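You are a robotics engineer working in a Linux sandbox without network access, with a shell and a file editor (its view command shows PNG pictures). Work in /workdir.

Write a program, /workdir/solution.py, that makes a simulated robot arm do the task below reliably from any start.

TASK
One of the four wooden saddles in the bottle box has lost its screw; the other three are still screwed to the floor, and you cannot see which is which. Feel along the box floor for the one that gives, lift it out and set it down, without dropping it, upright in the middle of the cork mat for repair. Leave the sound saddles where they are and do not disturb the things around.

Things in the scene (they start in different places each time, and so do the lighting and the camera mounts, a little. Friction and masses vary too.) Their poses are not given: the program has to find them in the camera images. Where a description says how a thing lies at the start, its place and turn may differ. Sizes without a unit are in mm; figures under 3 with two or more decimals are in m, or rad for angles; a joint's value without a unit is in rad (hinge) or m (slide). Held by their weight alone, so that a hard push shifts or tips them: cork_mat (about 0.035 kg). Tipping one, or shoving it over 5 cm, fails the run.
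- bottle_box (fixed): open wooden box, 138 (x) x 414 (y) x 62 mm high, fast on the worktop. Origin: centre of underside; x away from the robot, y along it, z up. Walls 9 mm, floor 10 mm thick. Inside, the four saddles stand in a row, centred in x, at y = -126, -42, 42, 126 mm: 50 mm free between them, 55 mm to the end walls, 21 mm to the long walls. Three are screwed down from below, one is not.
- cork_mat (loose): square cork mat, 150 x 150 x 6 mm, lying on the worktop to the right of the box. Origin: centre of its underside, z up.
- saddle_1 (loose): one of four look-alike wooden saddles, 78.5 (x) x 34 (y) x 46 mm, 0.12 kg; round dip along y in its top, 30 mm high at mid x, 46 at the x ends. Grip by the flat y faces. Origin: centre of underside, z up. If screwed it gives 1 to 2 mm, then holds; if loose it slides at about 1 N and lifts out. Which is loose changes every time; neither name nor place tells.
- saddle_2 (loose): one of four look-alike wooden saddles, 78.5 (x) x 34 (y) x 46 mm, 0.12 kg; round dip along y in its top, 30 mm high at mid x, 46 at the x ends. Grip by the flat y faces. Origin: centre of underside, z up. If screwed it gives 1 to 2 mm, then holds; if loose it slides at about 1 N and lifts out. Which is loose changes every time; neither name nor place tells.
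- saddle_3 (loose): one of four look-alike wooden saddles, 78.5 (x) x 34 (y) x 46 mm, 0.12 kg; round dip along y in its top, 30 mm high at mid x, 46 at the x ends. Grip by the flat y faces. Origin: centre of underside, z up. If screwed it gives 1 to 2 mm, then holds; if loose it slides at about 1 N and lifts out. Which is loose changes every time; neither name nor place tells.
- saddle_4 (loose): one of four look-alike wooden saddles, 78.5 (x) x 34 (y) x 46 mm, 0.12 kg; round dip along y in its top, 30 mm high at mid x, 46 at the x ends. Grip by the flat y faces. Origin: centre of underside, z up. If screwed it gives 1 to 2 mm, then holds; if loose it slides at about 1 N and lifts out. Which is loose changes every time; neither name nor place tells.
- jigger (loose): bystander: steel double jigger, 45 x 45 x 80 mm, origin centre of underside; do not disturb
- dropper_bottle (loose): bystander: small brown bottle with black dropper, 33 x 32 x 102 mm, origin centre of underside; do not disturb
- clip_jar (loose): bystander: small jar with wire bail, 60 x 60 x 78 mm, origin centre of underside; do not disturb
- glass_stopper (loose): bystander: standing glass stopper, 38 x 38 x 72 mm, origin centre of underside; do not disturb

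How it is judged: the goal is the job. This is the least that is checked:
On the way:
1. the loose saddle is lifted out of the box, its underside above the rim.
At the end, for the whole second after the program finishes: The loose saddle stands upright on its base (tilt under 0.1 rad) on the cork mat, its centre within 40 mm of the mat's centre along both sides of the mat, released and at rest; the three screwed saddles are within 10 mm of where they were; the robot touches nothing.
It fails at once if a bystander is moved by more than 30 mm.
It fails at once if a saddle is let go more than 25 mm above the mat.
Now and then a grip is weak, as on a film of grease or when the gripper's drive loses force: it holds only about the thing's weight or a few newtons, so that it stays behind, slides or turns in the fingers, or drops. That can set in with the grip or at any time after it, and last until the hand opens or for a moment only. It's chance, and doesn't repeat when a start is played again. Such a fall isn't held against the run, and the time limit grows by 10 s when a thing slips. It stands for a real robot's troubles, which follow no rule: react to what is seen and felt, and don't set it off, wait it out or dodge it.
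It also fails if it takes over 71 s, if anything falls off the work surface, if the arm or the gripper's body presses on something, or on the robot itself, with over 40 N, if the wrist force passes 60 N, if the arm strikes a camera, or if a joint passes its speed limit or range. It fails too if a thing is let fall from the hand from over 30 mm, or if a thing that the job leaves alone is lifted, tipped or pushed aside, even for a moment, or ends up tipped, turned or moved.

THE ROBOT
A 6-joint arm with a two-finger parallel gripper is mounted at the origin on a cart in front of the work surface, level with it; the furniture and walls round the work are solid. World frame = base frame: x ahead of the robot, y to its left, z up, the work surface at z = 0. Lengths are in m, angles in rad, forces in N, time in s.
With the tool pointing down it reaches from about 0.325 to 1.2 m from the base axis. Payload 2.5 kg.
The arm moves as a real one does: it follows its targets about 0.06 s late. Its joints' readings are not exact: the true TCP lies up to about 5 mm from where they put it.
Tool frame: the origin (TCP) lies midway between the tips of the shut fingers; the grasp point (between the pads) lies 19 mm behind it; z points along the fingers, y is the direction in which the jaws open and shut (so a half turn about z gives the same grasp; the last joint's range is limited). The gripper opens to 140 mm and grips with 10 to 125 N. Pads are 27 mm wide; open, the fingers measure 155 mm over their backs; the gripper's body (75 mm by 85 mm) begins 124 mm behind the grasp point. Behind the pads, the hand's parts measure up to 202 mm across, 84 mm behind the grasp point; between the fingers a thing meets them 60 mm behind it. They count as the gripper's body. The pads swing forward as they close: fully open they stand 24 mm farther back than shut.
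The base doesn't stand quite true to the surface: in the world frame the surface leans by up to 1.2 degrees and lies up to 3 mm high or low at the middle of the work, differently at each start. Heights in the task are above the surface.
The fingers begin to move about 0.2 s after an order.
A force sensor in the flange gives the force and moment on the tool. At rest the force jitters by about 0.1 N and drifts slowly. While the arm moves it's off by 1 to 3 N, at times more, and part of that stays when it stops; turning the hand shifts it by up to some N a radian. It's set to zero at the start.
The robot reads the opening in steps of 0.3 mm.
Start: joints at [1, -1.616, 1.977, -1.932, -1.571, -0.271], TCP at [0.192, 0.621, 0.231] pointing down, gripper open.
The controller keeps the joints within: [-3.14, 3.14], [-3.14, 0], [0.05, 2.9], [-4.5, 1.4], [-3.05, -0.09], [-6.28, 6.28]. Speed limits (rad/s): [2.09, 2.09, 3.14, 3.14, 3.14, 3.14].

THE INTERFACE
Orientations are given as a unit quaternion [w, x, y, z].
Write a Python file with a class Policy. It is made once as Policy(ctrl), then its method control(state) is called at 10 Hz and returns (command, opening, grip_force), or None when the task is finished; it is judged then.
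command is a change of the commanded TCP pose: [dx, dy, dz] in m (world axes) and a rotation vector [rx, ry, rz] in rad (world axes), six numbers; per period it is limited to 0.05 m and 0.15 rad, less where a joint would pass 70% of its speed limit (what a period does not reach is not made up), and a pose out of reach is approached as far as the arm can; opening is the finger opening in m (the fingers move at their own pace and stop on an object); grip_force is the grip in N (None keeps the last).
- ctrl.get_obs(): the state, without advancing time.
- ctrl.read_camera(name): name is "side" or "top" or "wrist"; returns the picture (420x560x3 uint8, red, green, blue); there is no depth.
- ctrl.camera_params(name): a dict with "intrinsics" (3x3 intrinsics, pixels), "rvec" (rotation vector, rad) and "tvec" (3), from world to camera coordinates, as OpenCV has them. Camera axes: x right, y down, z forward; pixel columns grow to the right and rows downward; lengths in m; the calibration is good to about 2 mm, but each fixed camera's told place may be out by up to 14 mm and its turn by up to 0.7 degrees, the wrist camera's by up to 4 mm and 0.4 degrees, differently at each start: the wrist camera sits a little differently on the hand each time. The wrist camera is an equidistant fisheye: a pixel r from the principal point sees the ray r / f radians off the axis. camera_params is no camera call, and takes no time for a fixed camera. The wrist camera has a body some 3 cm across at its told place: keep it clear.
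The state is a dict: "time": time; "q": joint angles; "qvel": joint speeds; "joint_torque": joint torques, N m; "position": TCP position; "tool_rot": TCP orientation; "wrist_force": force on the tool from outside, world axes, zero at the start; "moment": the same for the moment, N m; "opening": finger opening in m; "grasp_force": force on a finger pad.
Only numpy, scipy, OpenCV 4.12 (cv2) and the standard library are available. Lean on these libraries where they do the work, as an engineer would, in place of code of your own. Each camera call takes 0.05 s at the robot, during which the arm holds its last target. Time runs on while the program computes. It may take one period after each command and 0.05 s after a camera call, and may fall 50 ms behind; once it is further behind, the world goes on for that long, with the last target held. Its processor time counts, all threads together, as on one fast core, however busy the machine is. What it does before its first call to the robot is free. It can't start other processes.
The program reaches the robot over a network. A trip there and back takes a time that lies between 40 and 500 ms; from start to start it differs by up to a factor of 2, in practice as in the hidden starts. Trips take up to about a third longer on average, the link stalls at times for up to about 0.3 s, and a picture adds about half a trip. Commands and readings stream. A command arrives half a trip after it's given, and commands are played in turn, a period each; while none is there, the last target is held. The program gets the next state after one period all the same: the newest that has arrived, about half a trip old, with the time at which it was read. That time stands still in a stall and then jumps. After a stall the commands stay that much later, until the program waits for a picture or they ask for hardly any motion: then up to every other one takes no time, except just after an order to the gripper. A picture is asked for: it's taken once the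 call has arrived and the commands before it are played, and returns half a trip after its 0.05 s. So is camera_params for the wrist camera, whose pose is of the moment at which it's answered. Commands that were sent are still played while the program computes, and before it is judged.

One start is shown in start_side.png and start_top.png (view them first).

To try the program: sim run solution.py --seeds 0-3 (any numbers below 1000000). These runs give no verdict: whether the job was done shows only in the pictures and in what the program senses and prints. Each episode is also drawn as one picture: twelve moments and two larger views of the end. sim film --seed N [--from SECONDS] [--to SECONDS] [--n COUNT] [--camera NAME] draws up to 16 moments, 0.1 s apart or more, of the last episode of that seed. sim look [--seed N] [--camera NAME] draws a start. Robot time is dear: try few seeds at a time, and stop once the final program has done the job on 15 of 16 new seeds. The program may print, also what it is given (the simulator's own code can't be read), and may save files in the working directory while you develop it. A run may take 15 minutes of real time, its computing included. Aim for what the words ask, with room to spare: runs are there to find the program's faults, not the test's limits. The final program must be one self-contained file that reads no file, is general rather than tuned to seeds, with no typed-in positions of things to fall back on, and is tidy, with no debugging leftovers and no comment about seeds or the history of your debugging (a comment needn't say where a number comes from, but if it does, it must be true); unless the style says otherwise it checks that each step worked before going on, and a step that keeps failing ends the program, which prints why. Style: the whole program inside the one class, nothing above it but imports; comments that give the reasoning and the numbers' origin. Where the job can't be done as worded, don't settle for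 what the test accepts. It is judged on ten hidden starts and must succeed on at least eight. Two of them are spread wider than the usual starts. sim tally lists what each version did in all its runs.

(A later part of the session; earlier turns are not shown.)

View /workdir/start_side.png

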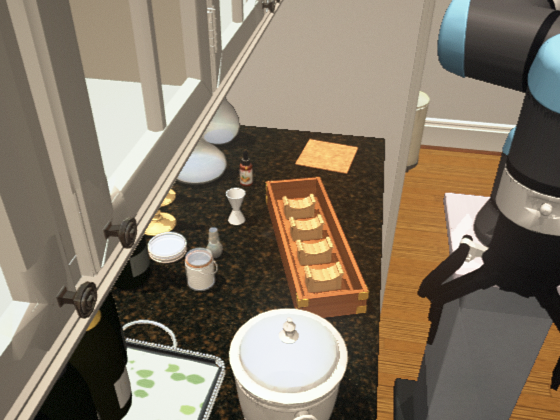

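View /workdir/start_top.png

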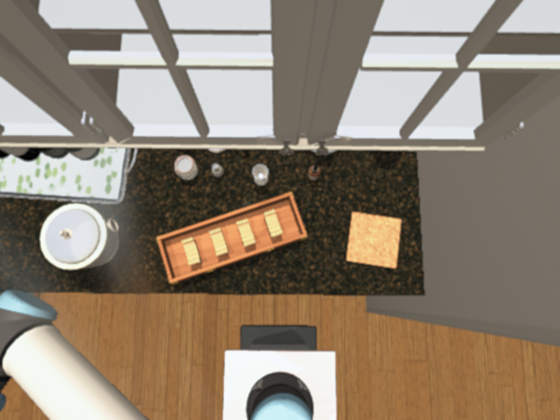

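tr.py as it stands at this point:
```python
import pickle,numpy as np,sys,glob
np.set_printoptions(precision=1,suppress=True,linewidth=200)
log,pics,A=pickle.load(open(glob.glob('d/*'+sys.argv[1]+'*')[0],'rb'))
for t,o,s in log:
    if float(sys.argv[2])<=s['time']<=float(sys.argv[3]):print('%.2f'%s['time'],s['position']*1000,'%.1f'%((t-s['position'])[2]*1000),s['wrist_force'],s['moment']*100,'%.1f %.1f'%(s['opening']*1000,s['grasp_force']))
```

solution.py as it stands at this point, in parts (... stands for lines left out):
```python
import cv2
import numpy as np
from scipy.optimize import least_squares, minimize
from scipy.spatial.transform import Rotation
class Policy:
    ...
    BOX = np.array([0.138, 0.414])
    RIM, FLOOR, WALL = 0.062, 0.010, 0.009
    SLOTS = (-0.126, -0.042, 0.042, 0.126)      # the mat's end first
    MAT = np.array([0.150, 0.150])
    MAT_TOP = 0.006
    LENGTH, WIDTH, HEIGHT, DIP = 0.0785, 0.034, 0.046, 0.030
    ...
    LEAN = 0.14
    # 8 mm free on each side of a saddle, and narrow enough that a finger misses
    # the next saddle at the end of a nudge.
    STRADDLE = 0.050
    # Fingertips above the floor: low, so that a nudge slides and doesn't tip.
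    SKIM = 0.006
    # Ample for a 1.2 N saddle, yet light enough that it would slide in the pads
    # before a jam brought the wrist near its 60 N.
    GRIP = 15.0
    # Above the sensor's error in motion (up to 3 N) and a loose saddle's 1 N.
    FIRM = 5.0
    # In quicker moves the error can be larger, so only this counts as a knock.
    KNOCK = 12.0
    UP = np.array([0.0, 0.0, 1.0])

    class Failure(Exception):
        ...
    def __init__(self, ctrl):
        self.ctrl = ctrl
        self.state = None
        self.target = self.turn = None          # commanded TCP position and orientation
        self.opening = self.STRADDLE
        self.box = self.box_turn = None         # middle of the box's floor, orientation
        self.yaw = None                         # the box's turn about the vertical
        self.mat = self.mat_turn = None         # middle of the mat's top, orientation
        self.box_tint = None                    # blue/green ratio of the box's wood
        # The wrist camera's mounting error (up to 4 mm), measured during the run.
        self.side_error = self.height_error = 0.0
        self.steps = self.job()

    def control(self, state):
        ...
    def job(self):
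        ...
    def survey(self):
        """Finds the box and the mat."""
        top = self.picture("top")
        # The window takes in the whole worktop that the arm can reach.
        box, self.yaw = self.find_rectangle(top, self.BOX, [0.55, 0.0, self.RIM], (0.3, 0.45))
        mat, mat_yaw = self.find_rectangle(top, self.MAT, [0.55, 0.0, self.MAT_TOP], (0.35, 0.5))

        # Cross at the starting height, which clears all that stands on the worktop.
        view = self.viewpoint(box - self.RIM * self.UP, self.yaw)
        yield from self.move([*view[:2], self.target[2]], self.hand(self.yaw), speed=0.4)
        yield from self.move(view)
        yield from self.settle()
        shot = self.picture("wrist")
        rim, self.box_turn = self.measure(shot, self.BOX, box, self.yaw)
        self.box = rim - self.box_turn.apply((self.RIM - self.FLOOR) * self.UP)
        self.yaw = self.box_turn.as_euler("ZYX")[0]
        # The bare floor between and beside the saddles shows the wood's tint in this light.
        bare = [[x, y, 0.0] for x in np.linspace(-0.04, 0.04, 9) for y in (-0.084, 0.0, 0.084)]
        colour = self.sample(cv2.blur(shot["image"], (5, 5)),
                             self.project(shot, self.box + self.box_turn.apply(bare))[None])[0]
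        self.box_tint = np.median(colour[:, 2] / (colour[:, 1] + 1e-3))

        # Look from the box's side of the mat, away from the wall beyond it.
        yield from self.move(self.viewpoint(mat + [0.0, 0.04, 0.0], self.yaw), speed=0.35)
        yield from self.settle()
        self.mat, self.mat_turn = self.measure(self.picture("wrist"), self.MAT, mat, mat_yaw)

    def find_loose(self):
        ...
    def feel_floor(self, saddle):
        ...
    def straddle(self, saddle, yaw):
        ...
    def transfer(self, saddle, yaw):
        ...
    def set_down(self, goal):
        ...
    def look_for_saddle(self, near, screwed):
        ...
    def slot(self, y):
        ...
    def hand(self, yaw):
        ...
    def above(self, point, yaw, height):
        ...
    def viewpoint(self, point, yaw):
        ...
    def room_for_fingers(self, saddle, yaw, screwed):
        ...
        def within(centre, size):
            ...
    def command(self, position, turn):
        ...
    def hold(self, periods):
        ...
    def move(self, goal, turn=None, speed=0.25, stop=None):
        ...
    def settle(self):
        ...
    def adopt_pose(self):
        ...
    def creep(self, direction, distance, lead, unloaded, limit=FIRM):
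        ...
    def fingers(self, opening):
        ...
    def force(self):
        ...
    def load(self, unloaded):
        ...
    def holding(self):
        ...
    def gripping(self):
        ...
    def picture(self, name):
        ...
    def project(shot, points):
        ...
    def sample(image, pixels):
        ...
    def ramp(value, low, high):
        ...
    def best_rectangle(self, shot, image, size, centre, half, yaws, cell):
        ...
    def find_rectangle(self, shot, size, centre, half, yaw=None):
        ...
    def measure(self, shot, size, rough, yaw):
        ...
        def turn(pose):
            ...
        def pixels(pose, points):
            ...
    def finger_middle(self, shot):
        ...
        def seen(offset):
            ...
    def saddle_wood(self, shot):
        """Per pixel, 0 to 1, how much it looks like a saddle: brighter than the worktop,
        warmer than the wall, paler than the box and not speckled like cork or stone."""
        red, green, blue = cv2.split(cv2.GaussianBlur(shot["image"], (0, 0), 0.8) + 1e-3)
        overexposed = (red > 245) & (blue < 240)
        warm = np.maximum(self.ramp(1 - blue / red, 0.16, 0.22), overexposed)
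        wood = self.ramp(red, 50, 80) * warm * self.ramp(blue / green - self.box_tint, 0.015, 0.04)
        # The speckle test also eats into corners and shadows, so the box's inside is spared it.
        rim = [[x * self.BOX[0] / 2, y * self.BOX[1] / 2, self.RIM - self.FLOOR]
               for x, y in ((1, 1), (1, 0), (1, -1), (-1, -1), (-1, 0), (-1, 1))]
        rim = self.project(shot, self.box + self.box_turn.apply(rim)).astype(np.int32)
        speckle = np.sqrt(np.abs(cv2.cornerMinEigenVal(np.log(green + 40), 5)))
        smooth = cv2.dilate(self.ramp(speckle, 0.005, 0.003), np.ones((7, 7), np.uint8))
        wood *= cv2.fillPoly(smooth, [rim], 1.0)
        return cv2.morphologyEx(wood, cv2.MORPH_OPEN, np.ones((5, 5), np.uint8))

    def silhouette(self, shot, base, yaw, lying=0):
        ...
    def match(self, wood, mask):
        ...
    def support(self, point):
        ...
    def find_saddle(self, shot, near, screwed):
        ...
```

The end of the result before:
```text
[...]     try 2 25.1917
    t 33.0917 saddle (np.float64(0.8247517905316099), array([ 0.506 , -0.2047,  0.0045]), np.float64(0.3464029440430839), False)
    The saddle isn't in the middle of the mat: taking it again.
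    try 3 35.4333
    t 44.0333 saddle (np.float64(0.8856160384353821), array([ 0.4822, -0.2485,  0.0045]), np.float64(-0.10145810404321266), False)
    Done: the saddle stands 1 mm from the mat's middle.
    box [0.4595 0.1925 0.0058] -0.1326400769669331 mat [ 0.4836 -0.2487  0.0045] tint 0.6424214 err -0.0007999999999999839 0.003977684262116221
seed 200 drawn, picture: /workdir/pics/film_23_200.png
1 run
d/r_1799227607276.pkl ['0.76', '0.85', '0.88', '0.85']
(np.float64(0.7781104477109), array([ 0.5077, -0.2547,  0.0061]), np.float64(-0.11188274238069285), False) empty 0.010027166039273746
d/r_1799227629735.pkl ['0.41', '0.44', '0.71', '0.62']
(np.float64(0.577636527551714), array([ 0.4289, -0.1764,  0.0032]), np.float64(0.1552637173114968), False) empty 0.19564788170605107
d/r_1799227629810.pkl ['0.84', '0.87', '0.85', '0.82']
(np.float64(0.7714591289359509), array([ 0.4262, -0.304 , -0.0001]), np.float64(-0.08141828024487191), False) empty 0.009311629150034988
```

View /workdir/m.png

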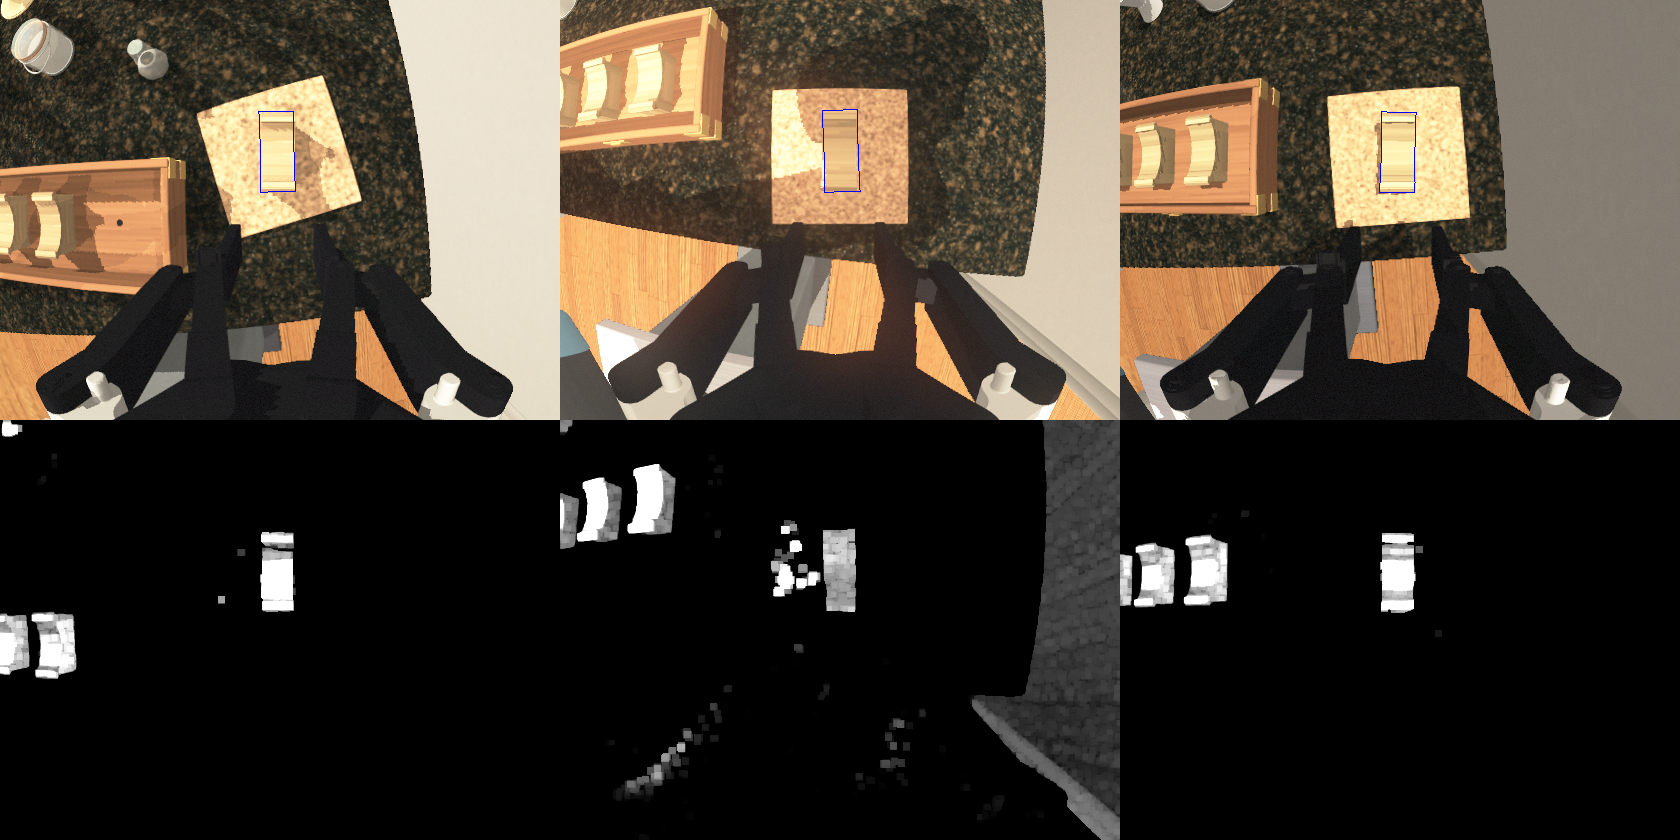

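```bash
cd /workdir; cat > t4.py <<'E'
import pickle,cv2,numpy as np,glob,sys
from solution import *
np.set_printoptions(precision=1,suppress=True)
I=[]
for f in sys.argv[1:]:
    log,pics,A=pickle.load(open(f,'rb')); s=Policy(None); s.__dict__.update(A)
    if s.mat is None: continue
    P=dict(pics[1][0],image=pics[1][0]['image'].astype(np.float32))
    r=[s.find_saddle(P,s.slot(y),[s.slot(k) for k in s.SLOTS if k!=y]) for y in s.SLOTS]
    print(f[-10:],'%.3f'%s.box_tint,*['%.2f %s %.2f %d |'%(a[0],(a[1]-s.slot(y))[:2]*1000,a[2]-s.yaw,a[3]) for a,y in zip(r,s.SLOTS)])
    w=cv2.cvtColor((s.saddle_wood(P)*255).astype(np.uint8),cv2.COLOR_GRAY2BGR);I.append(np.vstack([pics[1][0]['image'][70:260,50:510,::-1],w[70:260,50:510]]))
while len(I)%4:I.append(I[0]*0)
cv2.imwrite('m.png',np.vstack([np.hstack(I[i:i+4]) for i in range(0,len(I),4)]))
E
python3 t4.py $(ls d/r_* | head -13)
```

View /workdir/m.png

```text
359886.pkl 0.663 0.95 [-0.  -1.4] -0.00 0 | 0.96 [-0.  -1.1] -0.01 0 | 0.95 [-0.3 -0.3] 0.01 0 | 0.93 [-0.9  0.5] 0.01 0 |
394494.pkl 0.654 0.93 [-0.  -1.2] -0.01 0 | 0.95 [ 0.2 -0.9] 0.00 0 | 0.97 [-0.2  0.2] 0.00 0 | 0.94 [0.1 1.1] -0.01 0 |
426502.pkl 0.644 0.91 [-1.2 -1.3] -0.00 0 | 0.95 [-0.  -0.4] 0.01 0 | 0.92 [0.5 0.4] 0.00 0 | 0.90 [0.2 1.5] -0.01 0 |
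463503.pkl 0.644 0.80 [-0.1 -2. ] 0.01 0 | 0.79 [-0.  -0.6] -0.01 0 | 0.85 [-0.2  0.4] 0.01 0 | 0.79 [0.1 0.9] 0.00 0 |
497877.pkl 0.651 0.76 [-0.8 -1.3] 0.00 0 | 0.78 [-0.5  0.1] 0.00 0 | 0.77 [-0.5  0.5] -0.01 0 | 0.86 [-0.7  1.4] 0.01 0 |
607276.pkl 0.669 0.76 [-0.3 -1.6] -0.00 0 | 0.85 [-0.5 -0.8] -0.00 0 | 0.88 [-0.4  0.2] 0.00 0 | 0.85 [-0.1  1. ] -0.01 0 |
629733.pkl 0.642 0.93 [-0.1 -1.1] 0.00 0 | 0.96 [-0.1 -0.5] 0.00 0 | 0.95 [-0.3  0.7] -0.00 0 | 0.92 [0.2 1.5] 0.01 0 |
629735.pkl 0.662 0.41 [ 0.2 -1.2] -0.04 0 | 0.44 [-1. -0.] 0.01 0 | 0.71 [0.9 0.1] 0.01 0 | 0.62 [0.2 1.2] 0.03 0 |
629742.pkl 0.672 0.85 [ 0.9 -1.6] -0.02 0 | 0.92 [ 1.1 -1. ] 0.00 0 | 0.92 [-0.2  0.6] -0.00 0 | 0.78 [-0.4  1.1] 0.01 0 |
629810.pkl 0.659 0.84 [ 0.3 -1. ] 0.00 0 | 0.87 [0.3 0.1] -0.00 0 | 0.85 [0.7 0.8] -0.00 0 | 0.82 [-0.2  1.6] -0.00 0 |
647944.pkl 0.679 0.93 [ 0.3 -1.2] -0.01 0 | 0.95 [ 0.8 -0.1] -0.01 0 | 0.95 [-0.5  0.7] -0.01 0 | 0.93 [-0.6  1. ] -0.00 0 |
653657.pkl 0.679 0.69 [ 0.1 -1.1] -0.00 0 | 0.70 [ 0.6 -0.5] -0.01 0 | 0.90 [-0.7  0.7] 0.00 0 | 0.88 [-0.6  1.4] -0.00 0 |
```

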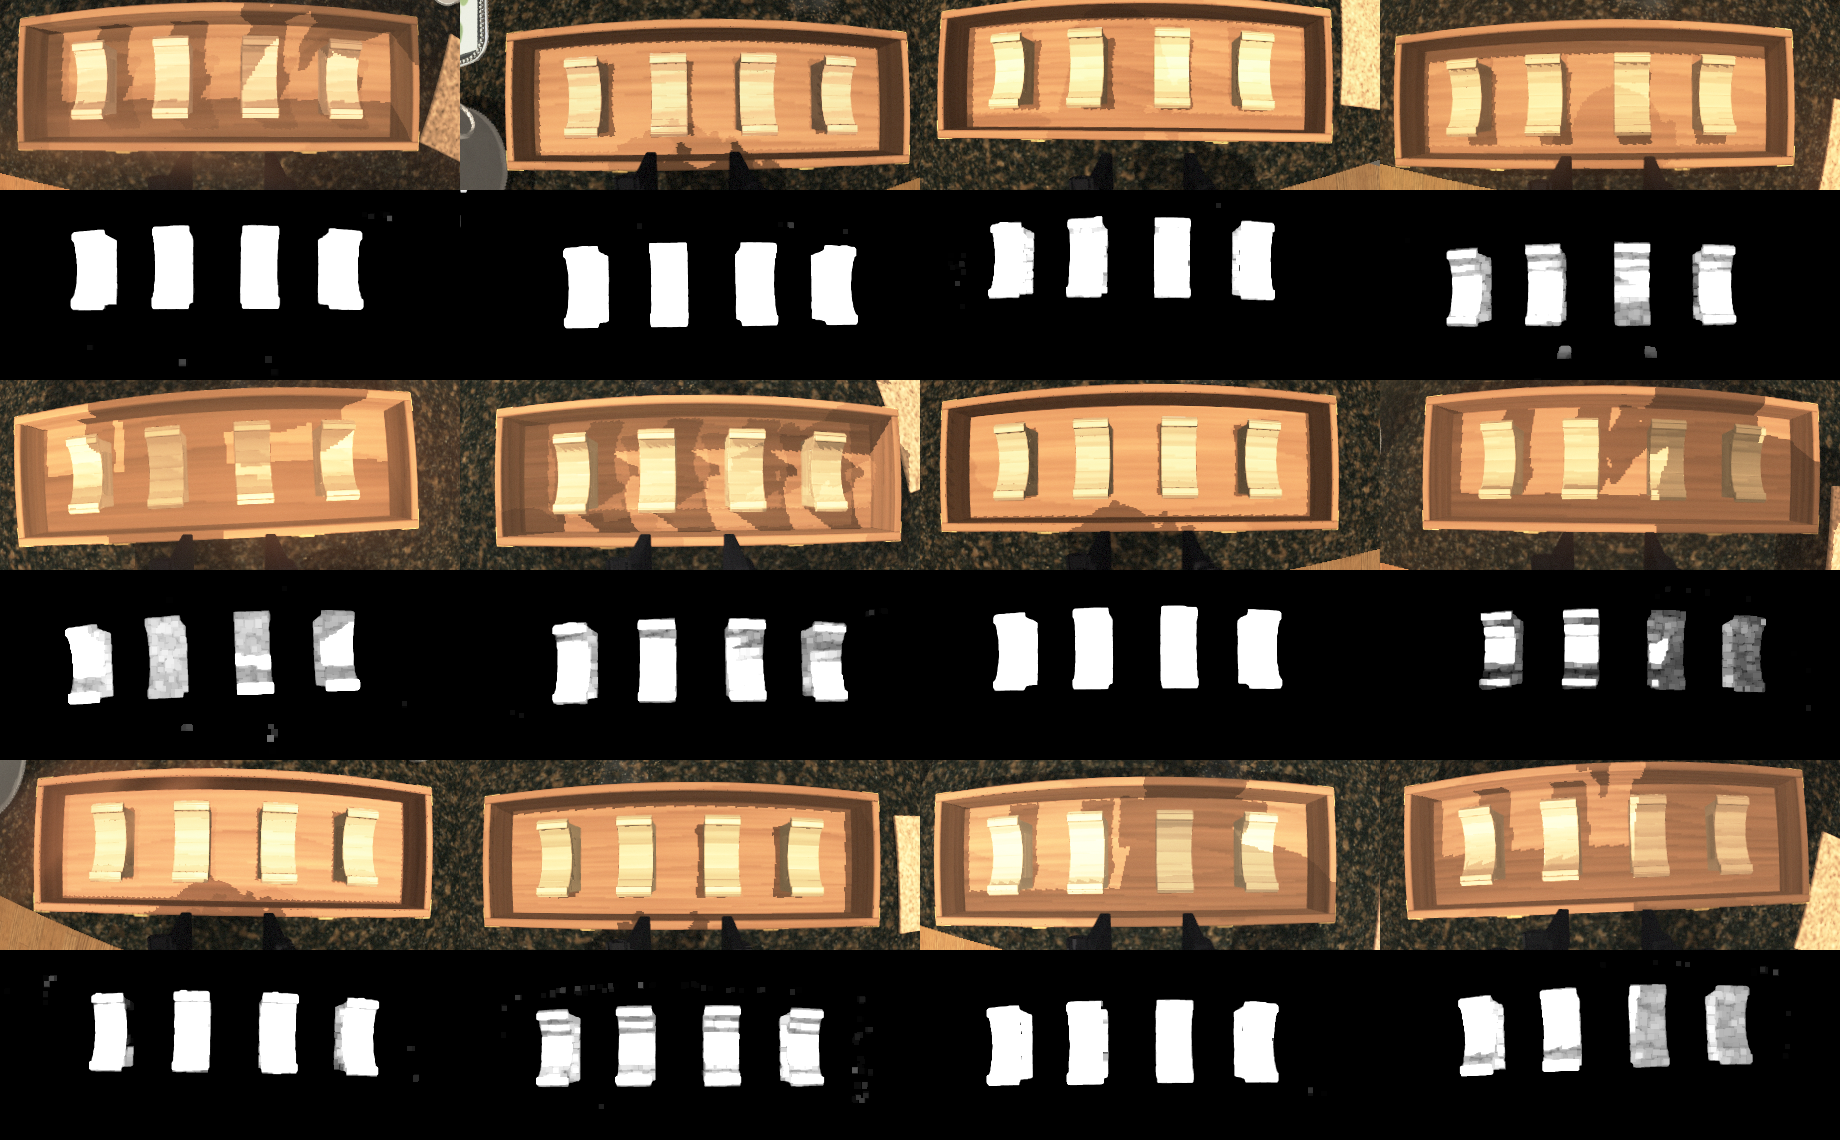

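```bash
cd /workdir; python3 - <<'E'
s=open('solution.py').read()
def R(a,b):
    global s
    assert s.count(a)==1,(a,s.count(a)); s=s.replace(a,b)
R("# blue/green ratio of the box's wood","# green/red and blue/green of the box's wood")
R("np.median(colour[:, 2] / (colour[:, 1] + 1e-3))","np.median(colour[:, 1:] / (colour[:, :2] + 1e-3), axis=0)")
R('''        wood = self.ramp(red, 50, 80) * warm * self.ramp(blue / green - self.box_tint, 0.015, 0.04)
''','''        # Colour ratios are the same in shadow; green/red only holds while red isn't clipped.
        pale = np.maximum(self.ramp(green / red - self.box_tint[0], 0.04, 0.08) * (red < 235),
                          self.ramp(blue / green - self.box_tint[1], 0.015, 0.04))
        wood = self.ramp(red, 50, 80) * warm * pale
''')
R("GRIP = 15.0","GRIP = 12.0")
open('solution.py','w').write(s)
t=open('t4.py').read()
t=t.replace("    r=[s.find","    bare = [[x, y, 0.0] for x in np.linspace(-0.04, 0.04, 9) for y in (-0.084, 0.0, 0.084)];c=s.sample(cv2.blur(P['image'],(5,5)),s.project(P,s.box+s.box_turn.apply(bare))[None])[0];s.box_tint=np.median(c[:,1:]/c[:,:2],axis=0)\n    r=[s.find").replace("'%.3f'%s.box_tint","'%.2f'%s.find_saddle(dict(pics[-1][0],image=pics[-1][0]['image'].astype(np.float32)),s.mat,[s.slot(k) for k in s.SLOTS])[0]")
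open('t4.py','w').write(t)
E
python3 t4.py $(ls d/r_* | head -13) d/r_*758167*
cat > inj2.py <<'E'

_B2=Policy
class Policy(_B2):
    n=0;ph=0
    def control(s,st):
        r=super().control(st)
        # try 1: saddle stays behind (fingers ease off at the start of the lift, shut once above it)
        if r and s.n==1 and s.opening==0 and s.target[2]>s.z0+.002 and s.target[2]<s.z0+.05 and s.ph==0:
            return r[0],.036,r[2]
        if s.n==1 and s.target[2]>=s.z0+.05: s.ph=1
        return r
    def gripping(s):
        return True if s.n==1 and s.ph==0 else super().gripping()
    def transfer(s,saddle,yaw):
        s.n+=1; s.z0=s.target[2]; print('try',s.n,s.state['time'])
        if s.n==2:   # leave it on the bare worktop between box and mat
            m,y=s.mat,s.yaw; s.mat=m+np.array([.0,.16,-.006]); s.yaw=y-.3
            r=yield from super().transfer(saddle,yaw); s.mat,s.yaw=m,y; return r
        return (yield from super().transfer(saddle,yaw))
E
cat solution.py devtail.py inj2.py > inj.py; sim run inj.py --seeds 201
```

View /workdir/m.png

```text
359886.pkl 0.85 0.95 [-0.  -1.4] -0.00 0 | 0.96 [-0.  -1.1] -0.01 0 | 0.95 [-0.3 -0.3] 0.01 0 | 0.93 [-0.9  0.5] 0.01 0 |
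394494.pkl 0.87 0.93 [-0.  -1.2] -0.01 0 | 0.95 [ 0.2 -0.9] 0.00 0 | 0.97 [-0.2  0.2] 0.00 0 | 0.94 [0.1 1.1] -0.01 0 |
426502.pkl 0.86 0.92 [-0.6 -1.3] 0.01 0 | 0.96 [-1.1 -0.1] 0.00 0 | 0.93 [0.6 0.4] 0.01 0 | 0.91 [0.2 1.5] -0.01 0 |
463503.pkl 0.81 0.82 [-0.1 -1.3] -0.01 0 | 0.81 [-0.  -0.6] -0.01 0 | 0.86 [ 0.5 -0. ] -0.00 0 | 0.81 [0.1 0.9] 0.00 0 |
497877.pkl 0.84 0.80 [-0.8 -0.9] 0.02 0 | 0.82 [-0.5 -0.4] -0.00 0 | 0.83 [-0.6  0.7] -0.00 0 | 0.89 [-0.6  1.7] 0.00 0 |
607276.pkl 0.80 0.83 [-0.1 -1.4] 0.00 0 | 0.91 [-0.5 -1.1] 0.01 0 | 0.95 [-0.3  0.1] -0.00 0 | 0.94 [-0.1  1. ] -0.01 0 |
629733.pkl 0.88 0.93 [-0.1 -1.1] 0.00 0 | 0.96 [-0.1 -0.5] 0.00 0 | 0.95 [-0.3  0.7] -0.00 0 | 0.92 [0.2 1.5] 0.01 0 |
629735.pkl 0.69 0.91 [-0.4 -0.6] -0.00 0 | 0.90 [-0.  -0.4] -0.01 0 | 0.78 [-0.1 -0.1] 0.01 0 | 0.78 [-0.4  0.8] 0.01 0 |
629742.pkl 0.88 0.85 [ 0.9 -1.6] -0.02 0 | 0.92 [ 1.1 -1. ] 0.00 0 | 0.93 [-0.2  0. ] 0.02 0 | 0.78 [-0.4  1.1] 0.01 0 |
629810.pkl 0.78 0.87 [ 0.1 -0.9] 0.00 0 | 0.90 [-0.5 -0.2] -0.01 0 | 0.87 [0.6 0.9] -0.00 0 | 0.86 [-0.1  1.5] -0.00 0 |
647944.pkl 0.89 0.94 [ 0.3 -1.4] -0.01 0 | 0.96 [ 0.  -0.4] -0.01 0 | 0.95 [-0.4  0.6] -0.00 0 | 0.94 [-0.7  1.1] -0.01 0 |
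653657.pkl 0.80 0.84 [-1. -1.] -0.02 0 | 0.86 [-0.3 -0.6] -0.01 0 | 0.93 [-0.3  0.7] 0.00 0 | 0.92 [-0.5  1.3] 0.00 0 |
758167.pkl 0.89 0.93 [-0.2 -1.3] 0.00 0 | 0.96 [-0.1 -0.5] 0.00 0 | 0.95 [-0.4  0.7] -0.00 0 | 0.92 [0.6 1.2] 0.01 0 |
seed 201: ran (49.49 s, 0.48 s of it while the program computed)
  peaks (forces smoothed over 0.04 s; joint_speed as a share of its limit): {'wrist_N': 18.07, 'joint_speed': 0.51}
  printed:
    d/r_1799227861645.pkl
    Saddle 1 from the mat's end holds.
    Saddle 2 from the mat's end gives.
    try 1 20.9083
    The grip is weak: breaking off the lift.
    The saddle slipped out of the fingers.
    t 25.0083 saddle (np.float64(0.9561186349954575), array([0.4802, 0.1597, 0.0049]), np.float64(0.33010169386502675), False)
    The saddle isn't in the middle of the mat: taking it again.
    try 2 27.2167
    The grip is weak: breaking off the lift.
    t 36.1167 saddle (np.float64(0.9597020160911609), array([0.48  , 0.1593, 0.0049]), np.float64(0.3327808209096641), False)
    The saddle isn't in the middle of the mat: taking it again.
    try 3 38.3417
    t 47.8417 saddle (np.float64(0.8424260698276791), array([ 0.4146, -0.3161, -0.0045]), np.float64(0.3321611325877679), False)
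    Done: the saddle stands 1 mm from the mat's middle.
    box [0.4632 0.2071 0.0053] 0.33142454153406853 mat [ 0.4136 -0.3156 -0.0045] tint [0.753  0.6716] err -9.999999999998205e-05 0.0037622260978356567
seed 201 drawn, picture: /workdir/pics/film_24_201.png
1 run
```

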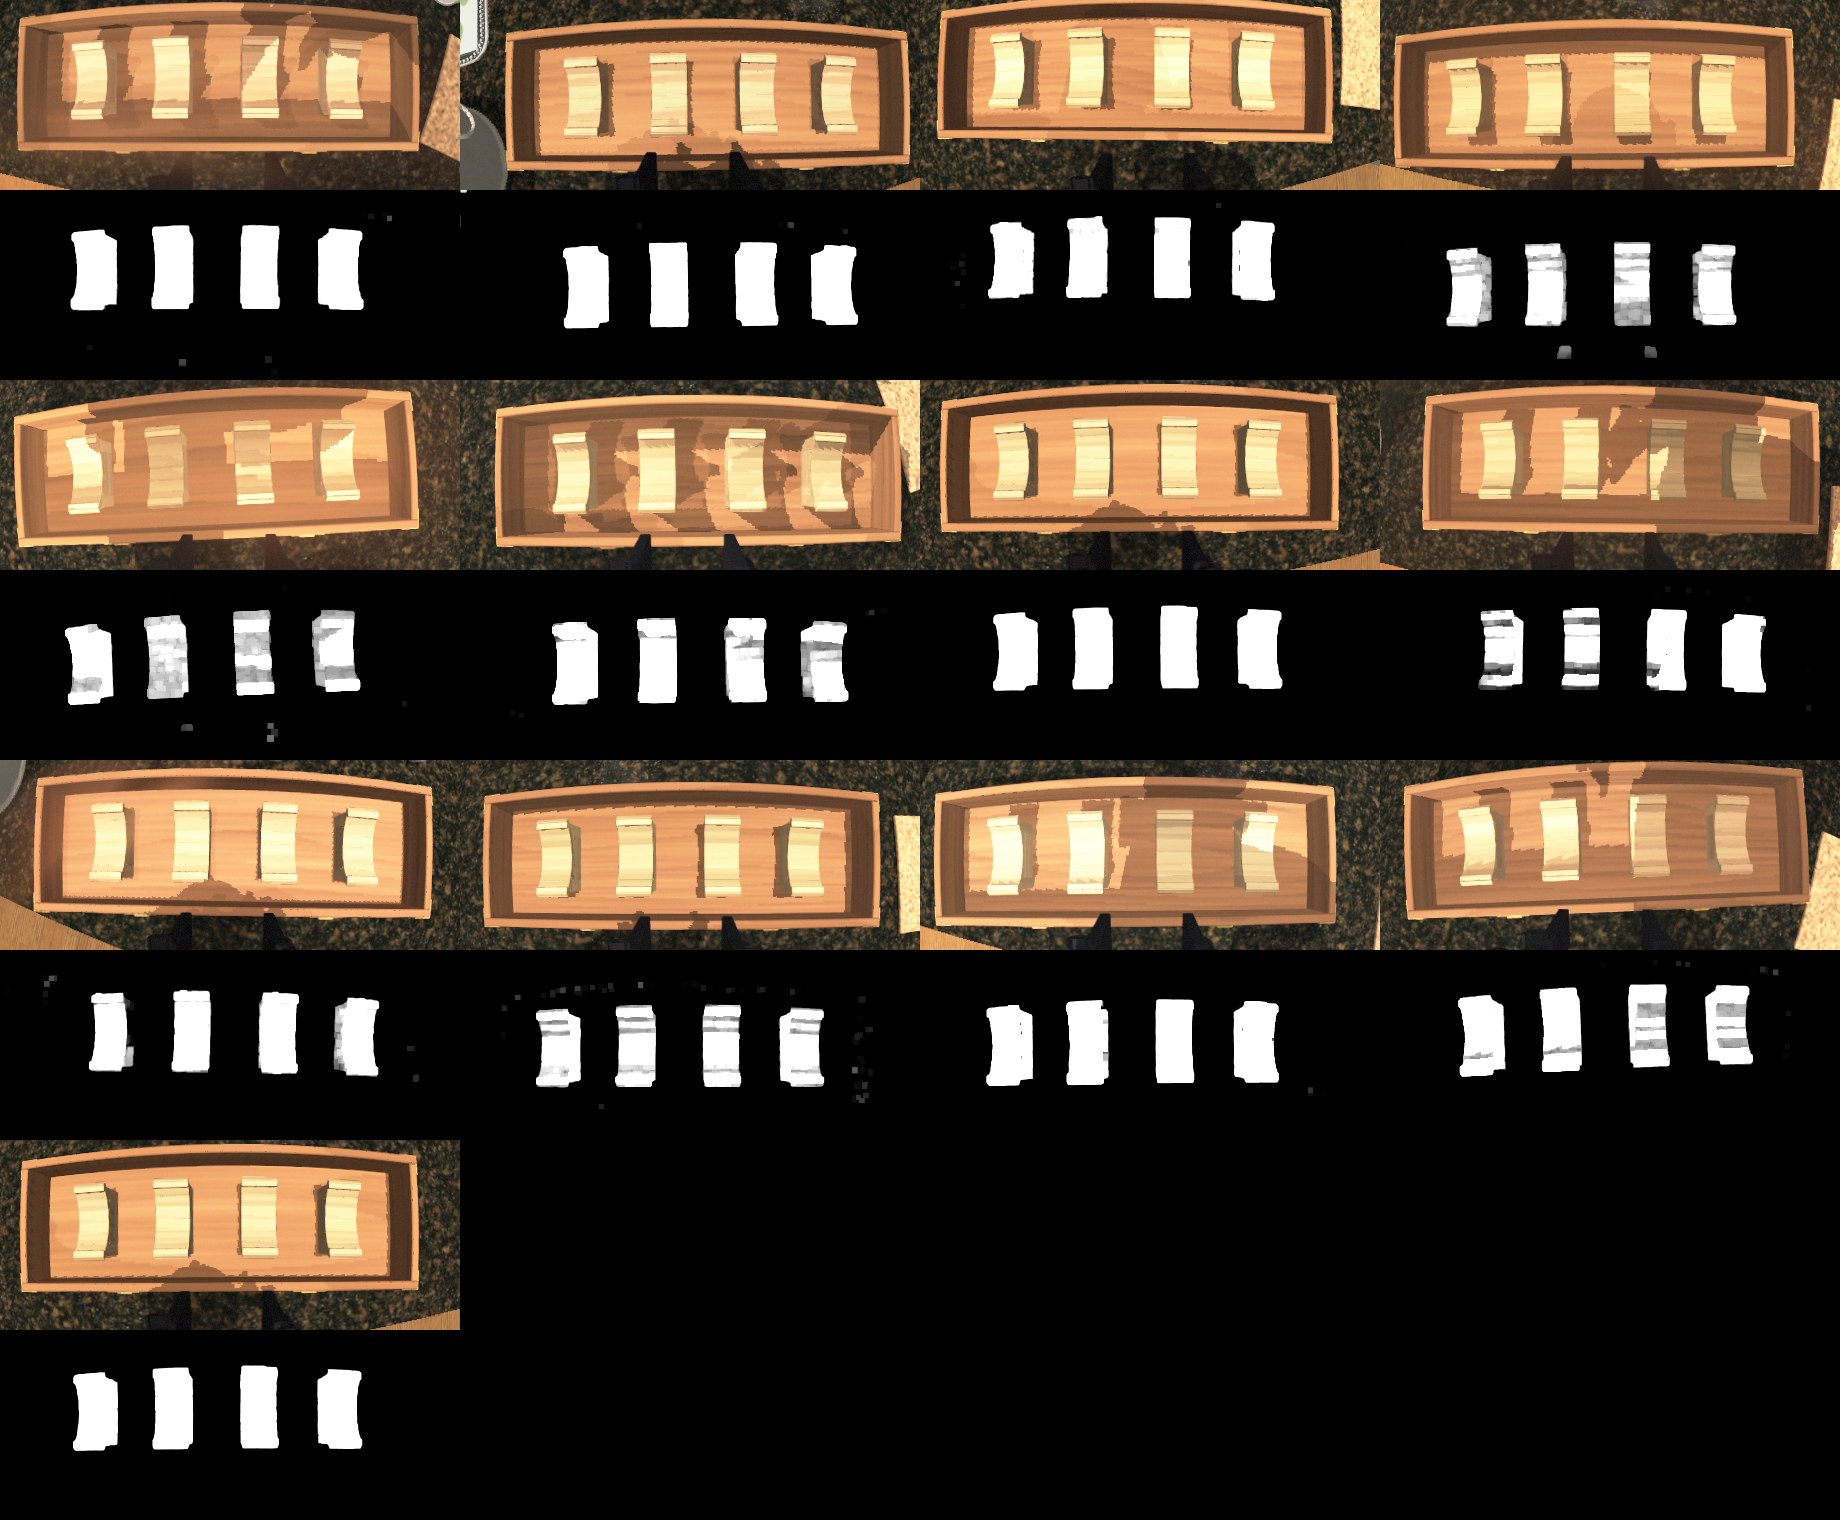

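```bash
cd /workdir; python3 tr.py 861645 27.2 31.5; python3 tr.py 861645 33.4 35;python3 tr.py 861645 38.5 41
```

```text
27.22 [480.1 159.6  14.5] 0.1 [1.7 0.8 0.5] [-9.1 35.2 -2.3] 50.1 0.0
27.32 [480.2 159.6  14.7] 0.0 [1.4 0.2 1. ] [-9.  35.  -1.5] 50.1 0.0
27.43 [480.2 159.6  14.7] -0.0 [1.6 0.4 0.9] [-9.3 36.  -2.1] 50.1 0.0
27.52 [480.2 159.6  14.7] -0.0 [1.2 0.  0.5] [-9.8 34.6 -2.5] 46.0 0.0
27.62 [480.4 159.6  14.8] -0.1 [1.9 0.1 0.9] [-14.1  23.5  -3.8] 33.5 12.1
27.72 [480.4 159.6  14.8] 1.2 [ 2.1 -0.2  1.5] [-11.5  22.3  -3.4] 33.5 12.1
27.82 [480.3 159.6  14.8] 1.2 [1.9 0.  0.2] [-8.2 28.2 -1.6] 33.7 9.9
27.92 [480.1 159.6  15.6] 1.2 [ 1.6 -0.1  0.1] [-12.2  37.5  -2.9] 33.7 5.0
28.02 [480.2 159.6  16. ] 1.2 [1.8 0.6 0.1] [-8.7 30.5 -1.8] 33.7 4.9
28.12 [480.1 159.6  16.6] 1.2 [1.3 0.7 0.5] [-8.6 37.2 -0.9] 33.7 4.8
28.22 [480.2 159.6  17.1] 1.2 [1.3 0.6 0.7] [-7.3 37.3 -1. ] 33.7 4.8
28.32 [480.2 159.6  17.6] 1.0 [1.3 0.5 0. ] [-6.6 37.1 -2.1] 33.7 4.7
28.43 [480.2 159.6  18.2] 0.5 [1.4 0.  0.3] [-5.9 38.7 -1.4] 33.7 4.6
28.52 [480.2 159.6  18.6] 0.1 [ 1.2 -0.   0.5] [-6.  35.9 -0.9] 33.7 4.6
28.62 [480.2 159.6  18.7] -0.0 [ 1.4 -0.3  0.5] [-7.2 31.1 -1.4] 33.7 4.6
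28.72 [480.2 159.6  18.7] -0.0 [ 0.5 -0.2  0.6] [-6.2 34.9 -0.7] 33.7 4.6
28.82 [480.2 159.6  18.7] 0.0 [0.8 0.3 0.7] [-6.3 35.6 -1.6] 33.7 4.6
28.92 [480.2 159.6  18.7] 2.0 [1.  0.4 0.9] [-5.8 36.  -0.8] 33.7 4.6
29.02 [480.2 159.6  18.7] 4.0 [1.2 0.6 0.3] [-6.9 26.7 -1.5] 33.7 4.6
29.12 [480.1 159.6  20. ] 2.7 [1.4 0.  0.1] [-9.2 34.8 -1. ] 33.7 4.7
29.23 [480.1 159.6  22.2] 0.5 [1.3 0.2 0. ] [-4.5 40.  -0.6] 33.7 4.8
29.32 [480.3 159.6  22.8] -0.7 [1.3 0.4 0.2] [-6.9 26.8 -1.7] 33.7 4.9
29.42 [480.3 159.6  22.7] -0.7 [1.3 0.5 0.9] [-8.4 29.5 -1.6] 33.7 4.9
29.52 [480.3 159.6  22.3] -0.7 [ 1.6 -0.2  0.6] [-10.7  32.8  -2.2] 33.7 5.0
29.62 [480.2 159.6  22.1] -0.7 [1.5 0.  0.9] [-12.4  36.2  -2.1] 33.7 5.0
29.72 [480.3 159.6  21.8] -0.7 [1.5 0.4 0.7] [-10.8  32.3  -1.9] 33.7 5.0
29.82 [480.2 159.6  21.5] -0.7 [1.4 0.6 0.7] [-12.6  33.1  -2.8] 33.7 5.1
29.92 [480.3 159.6  21.2] -0.7 [1.8 0.3 1.3] [-10.6  33.6  -2.7] 33.7 5.1
30.02 [480.3 159.6  20.9] -0.7 [1.5 0.2 0.9] [-11.8  34.3  -2.3] 33.7 5.1
30.12 [480.3 159.6  20.6] -0.7 [1.6 0.2 1.1] [-11.5  33.9  -2.7] 33.7 5.2
30.23 [480.3 159.6  20.3] -0.7 [ 1.6 -0.5  1. ] [-10.9  33.1  -2.4] 33.7 5.2
30.32 [480.3 159.6  20.1] -0.7 [ 1.3 -0.4  0.6] [-11.1  32.6  -2.6] 33.7 5.2
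30.43 [480.2 159.6  19.7] -0.7 [ 1.3 -0.3  0.9] [-12.4  32.1  -2.2] 33.7 5.3
30.52 [480.2 159.6  19.5] -0.7 [ 1.5 -0.   0.6] [-12.8  33.3  -2.8] 33.7 5.3
30.62 [480.3 159.6  19.2] -0.7 [1.9 0.2 1. ] [-11.3  33.   -3.1] 33.7 5.1
30.72 [480.2 159.6  18.9] -0.7 [1.3 0.3 0.6] [-13.3  32.2  -2.7] 33.7 4.9
30.82 [480.2 159.6  18.6] -0.7 [1.3 0.1 0.9] [-13.5  31.7  -2.3] 33.7 4.9
30.93 [480.2 159.6  18.3] -0.7 [1.2 0.2 0.7] [-13.6  31.   -2.3] 33.7 4.9
31.02 [480.3 159.6  18. ] -0.7 [ 1.1 -0.   1.1] [-13.   31.2  -2.1] 33.7 4.9
31.12 [480.3 159.6  17.7] -0.7 [1.  0.1 0.9] [-14.3  30.8  -1.4] 33.7 4.9
31.22 [480.2 159.6  17.4] -0.7 [1.  0.1 0.9] [-14.5  29.7  -2.1] 33.7 4.9
31.32 [480.2 159.6  17.1] -0.7 [1.2 0.4 1.5] [-14.4  31.   -2.4] 33.7 4.9
31.43 [480.3 159.6  16.9] -0.7 [1.2 0.1 1.4] [-13.3  31.5  -1.9] 33.7 4.9
33.42 [480.3 159.6  11.1] -0.7 [ 1.5 -0.3  0.7] [-19.7  30.4  -3.8] 33.7 4.9
33.52 [480.3 159.6  10.8] -0.7 [ 1.5 -0.4  1. ] [-19.8  30.1  -3. ] 33.7 4.9
33.62 [480.3 159.6  10.5] -0.7 [1.3 0.1 0.5] [-19.6  29.6  -2.8] 33.7 4.9
33.72 [480.3 159.6  10.3] -0.7 [0.7 0.5 3.5] [ 2.7 39.3  0.5] 33.7 5.4
33.83 [480.6 159.6  10.2] -0.6 [0.5 0.6 6.3] [12.8 34.2  1. ] 34.0 5.4
33.92 [480.8 159.6  10.1] -0.5 [0.6 0.1 8.9] [21.7 29.9  0.6] 34.0 5.5
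34.02 [480.8 159.6  10.1] -0.5 [ 0.6 -0.2  8.6] [20.2 29.9  0.6] 34.0 5.4
34.12 [480.9 159.6  10.1] -0.5 [1.  0.3 8.9] [19.9 27.7  1. ] 34.0 5.3
34.22 [480.8 159.6  10.1] -0.5 [1.2 0.3 8.6] [20.4 28.1  1. ] 34.0 5.3
34.32 [480.8 159.6  10.1] -0.5 [ 2.2 -2.4  3.3] [-83.8  -2.5 -11.5] 37.8 1.1
34.42 [480.2 159.6   9.7] -0.1 [1.7 0.1 1. ] [-9.  35.8 -1.8] 50.1 0.0
34.52 [480.2 159.6   9.6] 4.7 [1.7 0.4 0.8] [-9.4 35.2 -1.4] 50.1 0.0
34.62 [480.1 159.6   9.7] 18.3 [ 1.8  0.3 -0.3] [-9.3 33.5 -1.4] 50.1 0.0
34.72 [480.  159.6  12.8] 35.5 [1.3 0.6 0.1] [-6.4 25.9 -0.6] 50.1 0.0
34.82 [479.9 159.6  23.6] 48.7 [ 1.7 -0.  -0.1] [-7.9 28.7 -2.2] 50.1 0.0
34.92 [480.  159.6  42. ] 54.2 [ 1.6 -0.6  0.3] [-9.7 29.2 -2.5] 50.1 0.0
38.53 [480.1 159.2  14.7] -0.0 [1.5 0.6 0.3] [-11.7  34.2  -2.3] 50.1 0.0
38.63 [480.  159.2  14.7] -0.0 [1.3 1.  0.3] [-10.3  33.8  -1.9] 44.0 0.0
38.73 [480.2 159.2  14.8] -0.1 [2.4 0.2 2. ] [-12.6  12.1  -3.6] 33.5 12.1
38.83 [480.2 159.2  14.8] 1.2 [2.1 0.3 2. ] [-11.   21.4  -3.2] 33.5 12.1
38.94 [480.2 159.2  14.8] 1.2 [2.4 0.3 0. ] [-11.1  29.8  -3.3] 33.5 11.9
39.04 [479.9 159.2  15.7] 1.2 [1.6 0.7 0.2] [-11.   39.7  -1.5] 33.5 11.8
39.14 [480.  159.2  16. ] 1.2 [ 1.5  0.5 -1.3] [-13.1  39.9  -1.9] 33.5 11.8
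39.23 [479.9 159.2  16.6] 1.2 [ 1.4  0.6 -0.4] [-11.6  39.7  -2. ] 33.5 11.8
39.34 [480.  159.2  17.2] 1.2 [ 1.5  0.4 -0.9] [-12.2  40.4  -2. ] 33.5 11.8
39.44 [479.9 159.2  17.6] 1.0 [ 1.2  0.9 -0.4] [-13.   39.6  -1.7] 33.5 11.8
39.53 [479.9 159.3  18.2] 0.5 [ 1.5  0.8 -0.3] [-12.8  39.7  -2.1] 33.5 11.8
39.64 [480.  159.2  18.6] 3.9 [ 1.9  0.7 -0.5] [-13.1  41.3  -1.9] 33.5 11.8
39.73 [479.9 159.2  18.7] 14.4 [ 2.   1.  -1.7] [-12.8  37.9  -2.5] 33.5 11.8
39.84 [479.8 159.2  22. ] 26.4 [ 1.7 -0.  -2.8] [-15.5  43.   -3.1] 33.5 11.8
39.94 [479.7 159.2  31.5] 33.9 [ 0.8  0.  -2.7] [-15.   40.2  -1.5] 33.5 11.8
40.04 [479.8 159.2  46.2] 34.4 [ 2.   0.3 -0.4] [-11.5  40.9  -1.1] 33.5 11.8
40.14 [479.9 159.2  63. ] 28.2 [0.6 0.1 0.6] [-9.4 39.7 -1.3] 33.5 11.8
40.23 [480.1 159.2  77.5] 17.5 [ 0.3 -0.  -0.4] [-11.9  41.7  -1.2] 33.5 11.8
40.34 [480.2 159.2  89.9] 5.1 [0.9 0.5 0.9] [-6.9 39.5 -1.1] 33.5 11.8
40.43 [480.2 159.2  94.5] 0.5 [ 0.9  0.5 -0.5] [-2.3 41.6 -0.5] 33.5 11.8
40.53 [479.9 157.8  95.2] -0.2 [ 2.   1.4 -0.8] [ 8.  38.9  1.4] 33.5 11.8
40.64 [479.1 152.9  95. ] 0.0 [ 2.5  1.6 -0.2] [ 7.6 39.9  0.2] 33.5 11.8
40.73 [478.  145.6  94.9] 0.1 [ 1.1  2.  -0.5] [ 8.2 38.   0.2] 33.5 11.8
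40.84 [476.3 133.4  94.9] 0.1 [ 1.8  1.  -0.8] [ 6.6 39.1  0.7] 33.5 11.8
40.93 [474.5 120.3  94.9] 0.1 [ 1.8  1.  -0.4] [ 7.2 40.2 -0.3] 33.5 11.8
```

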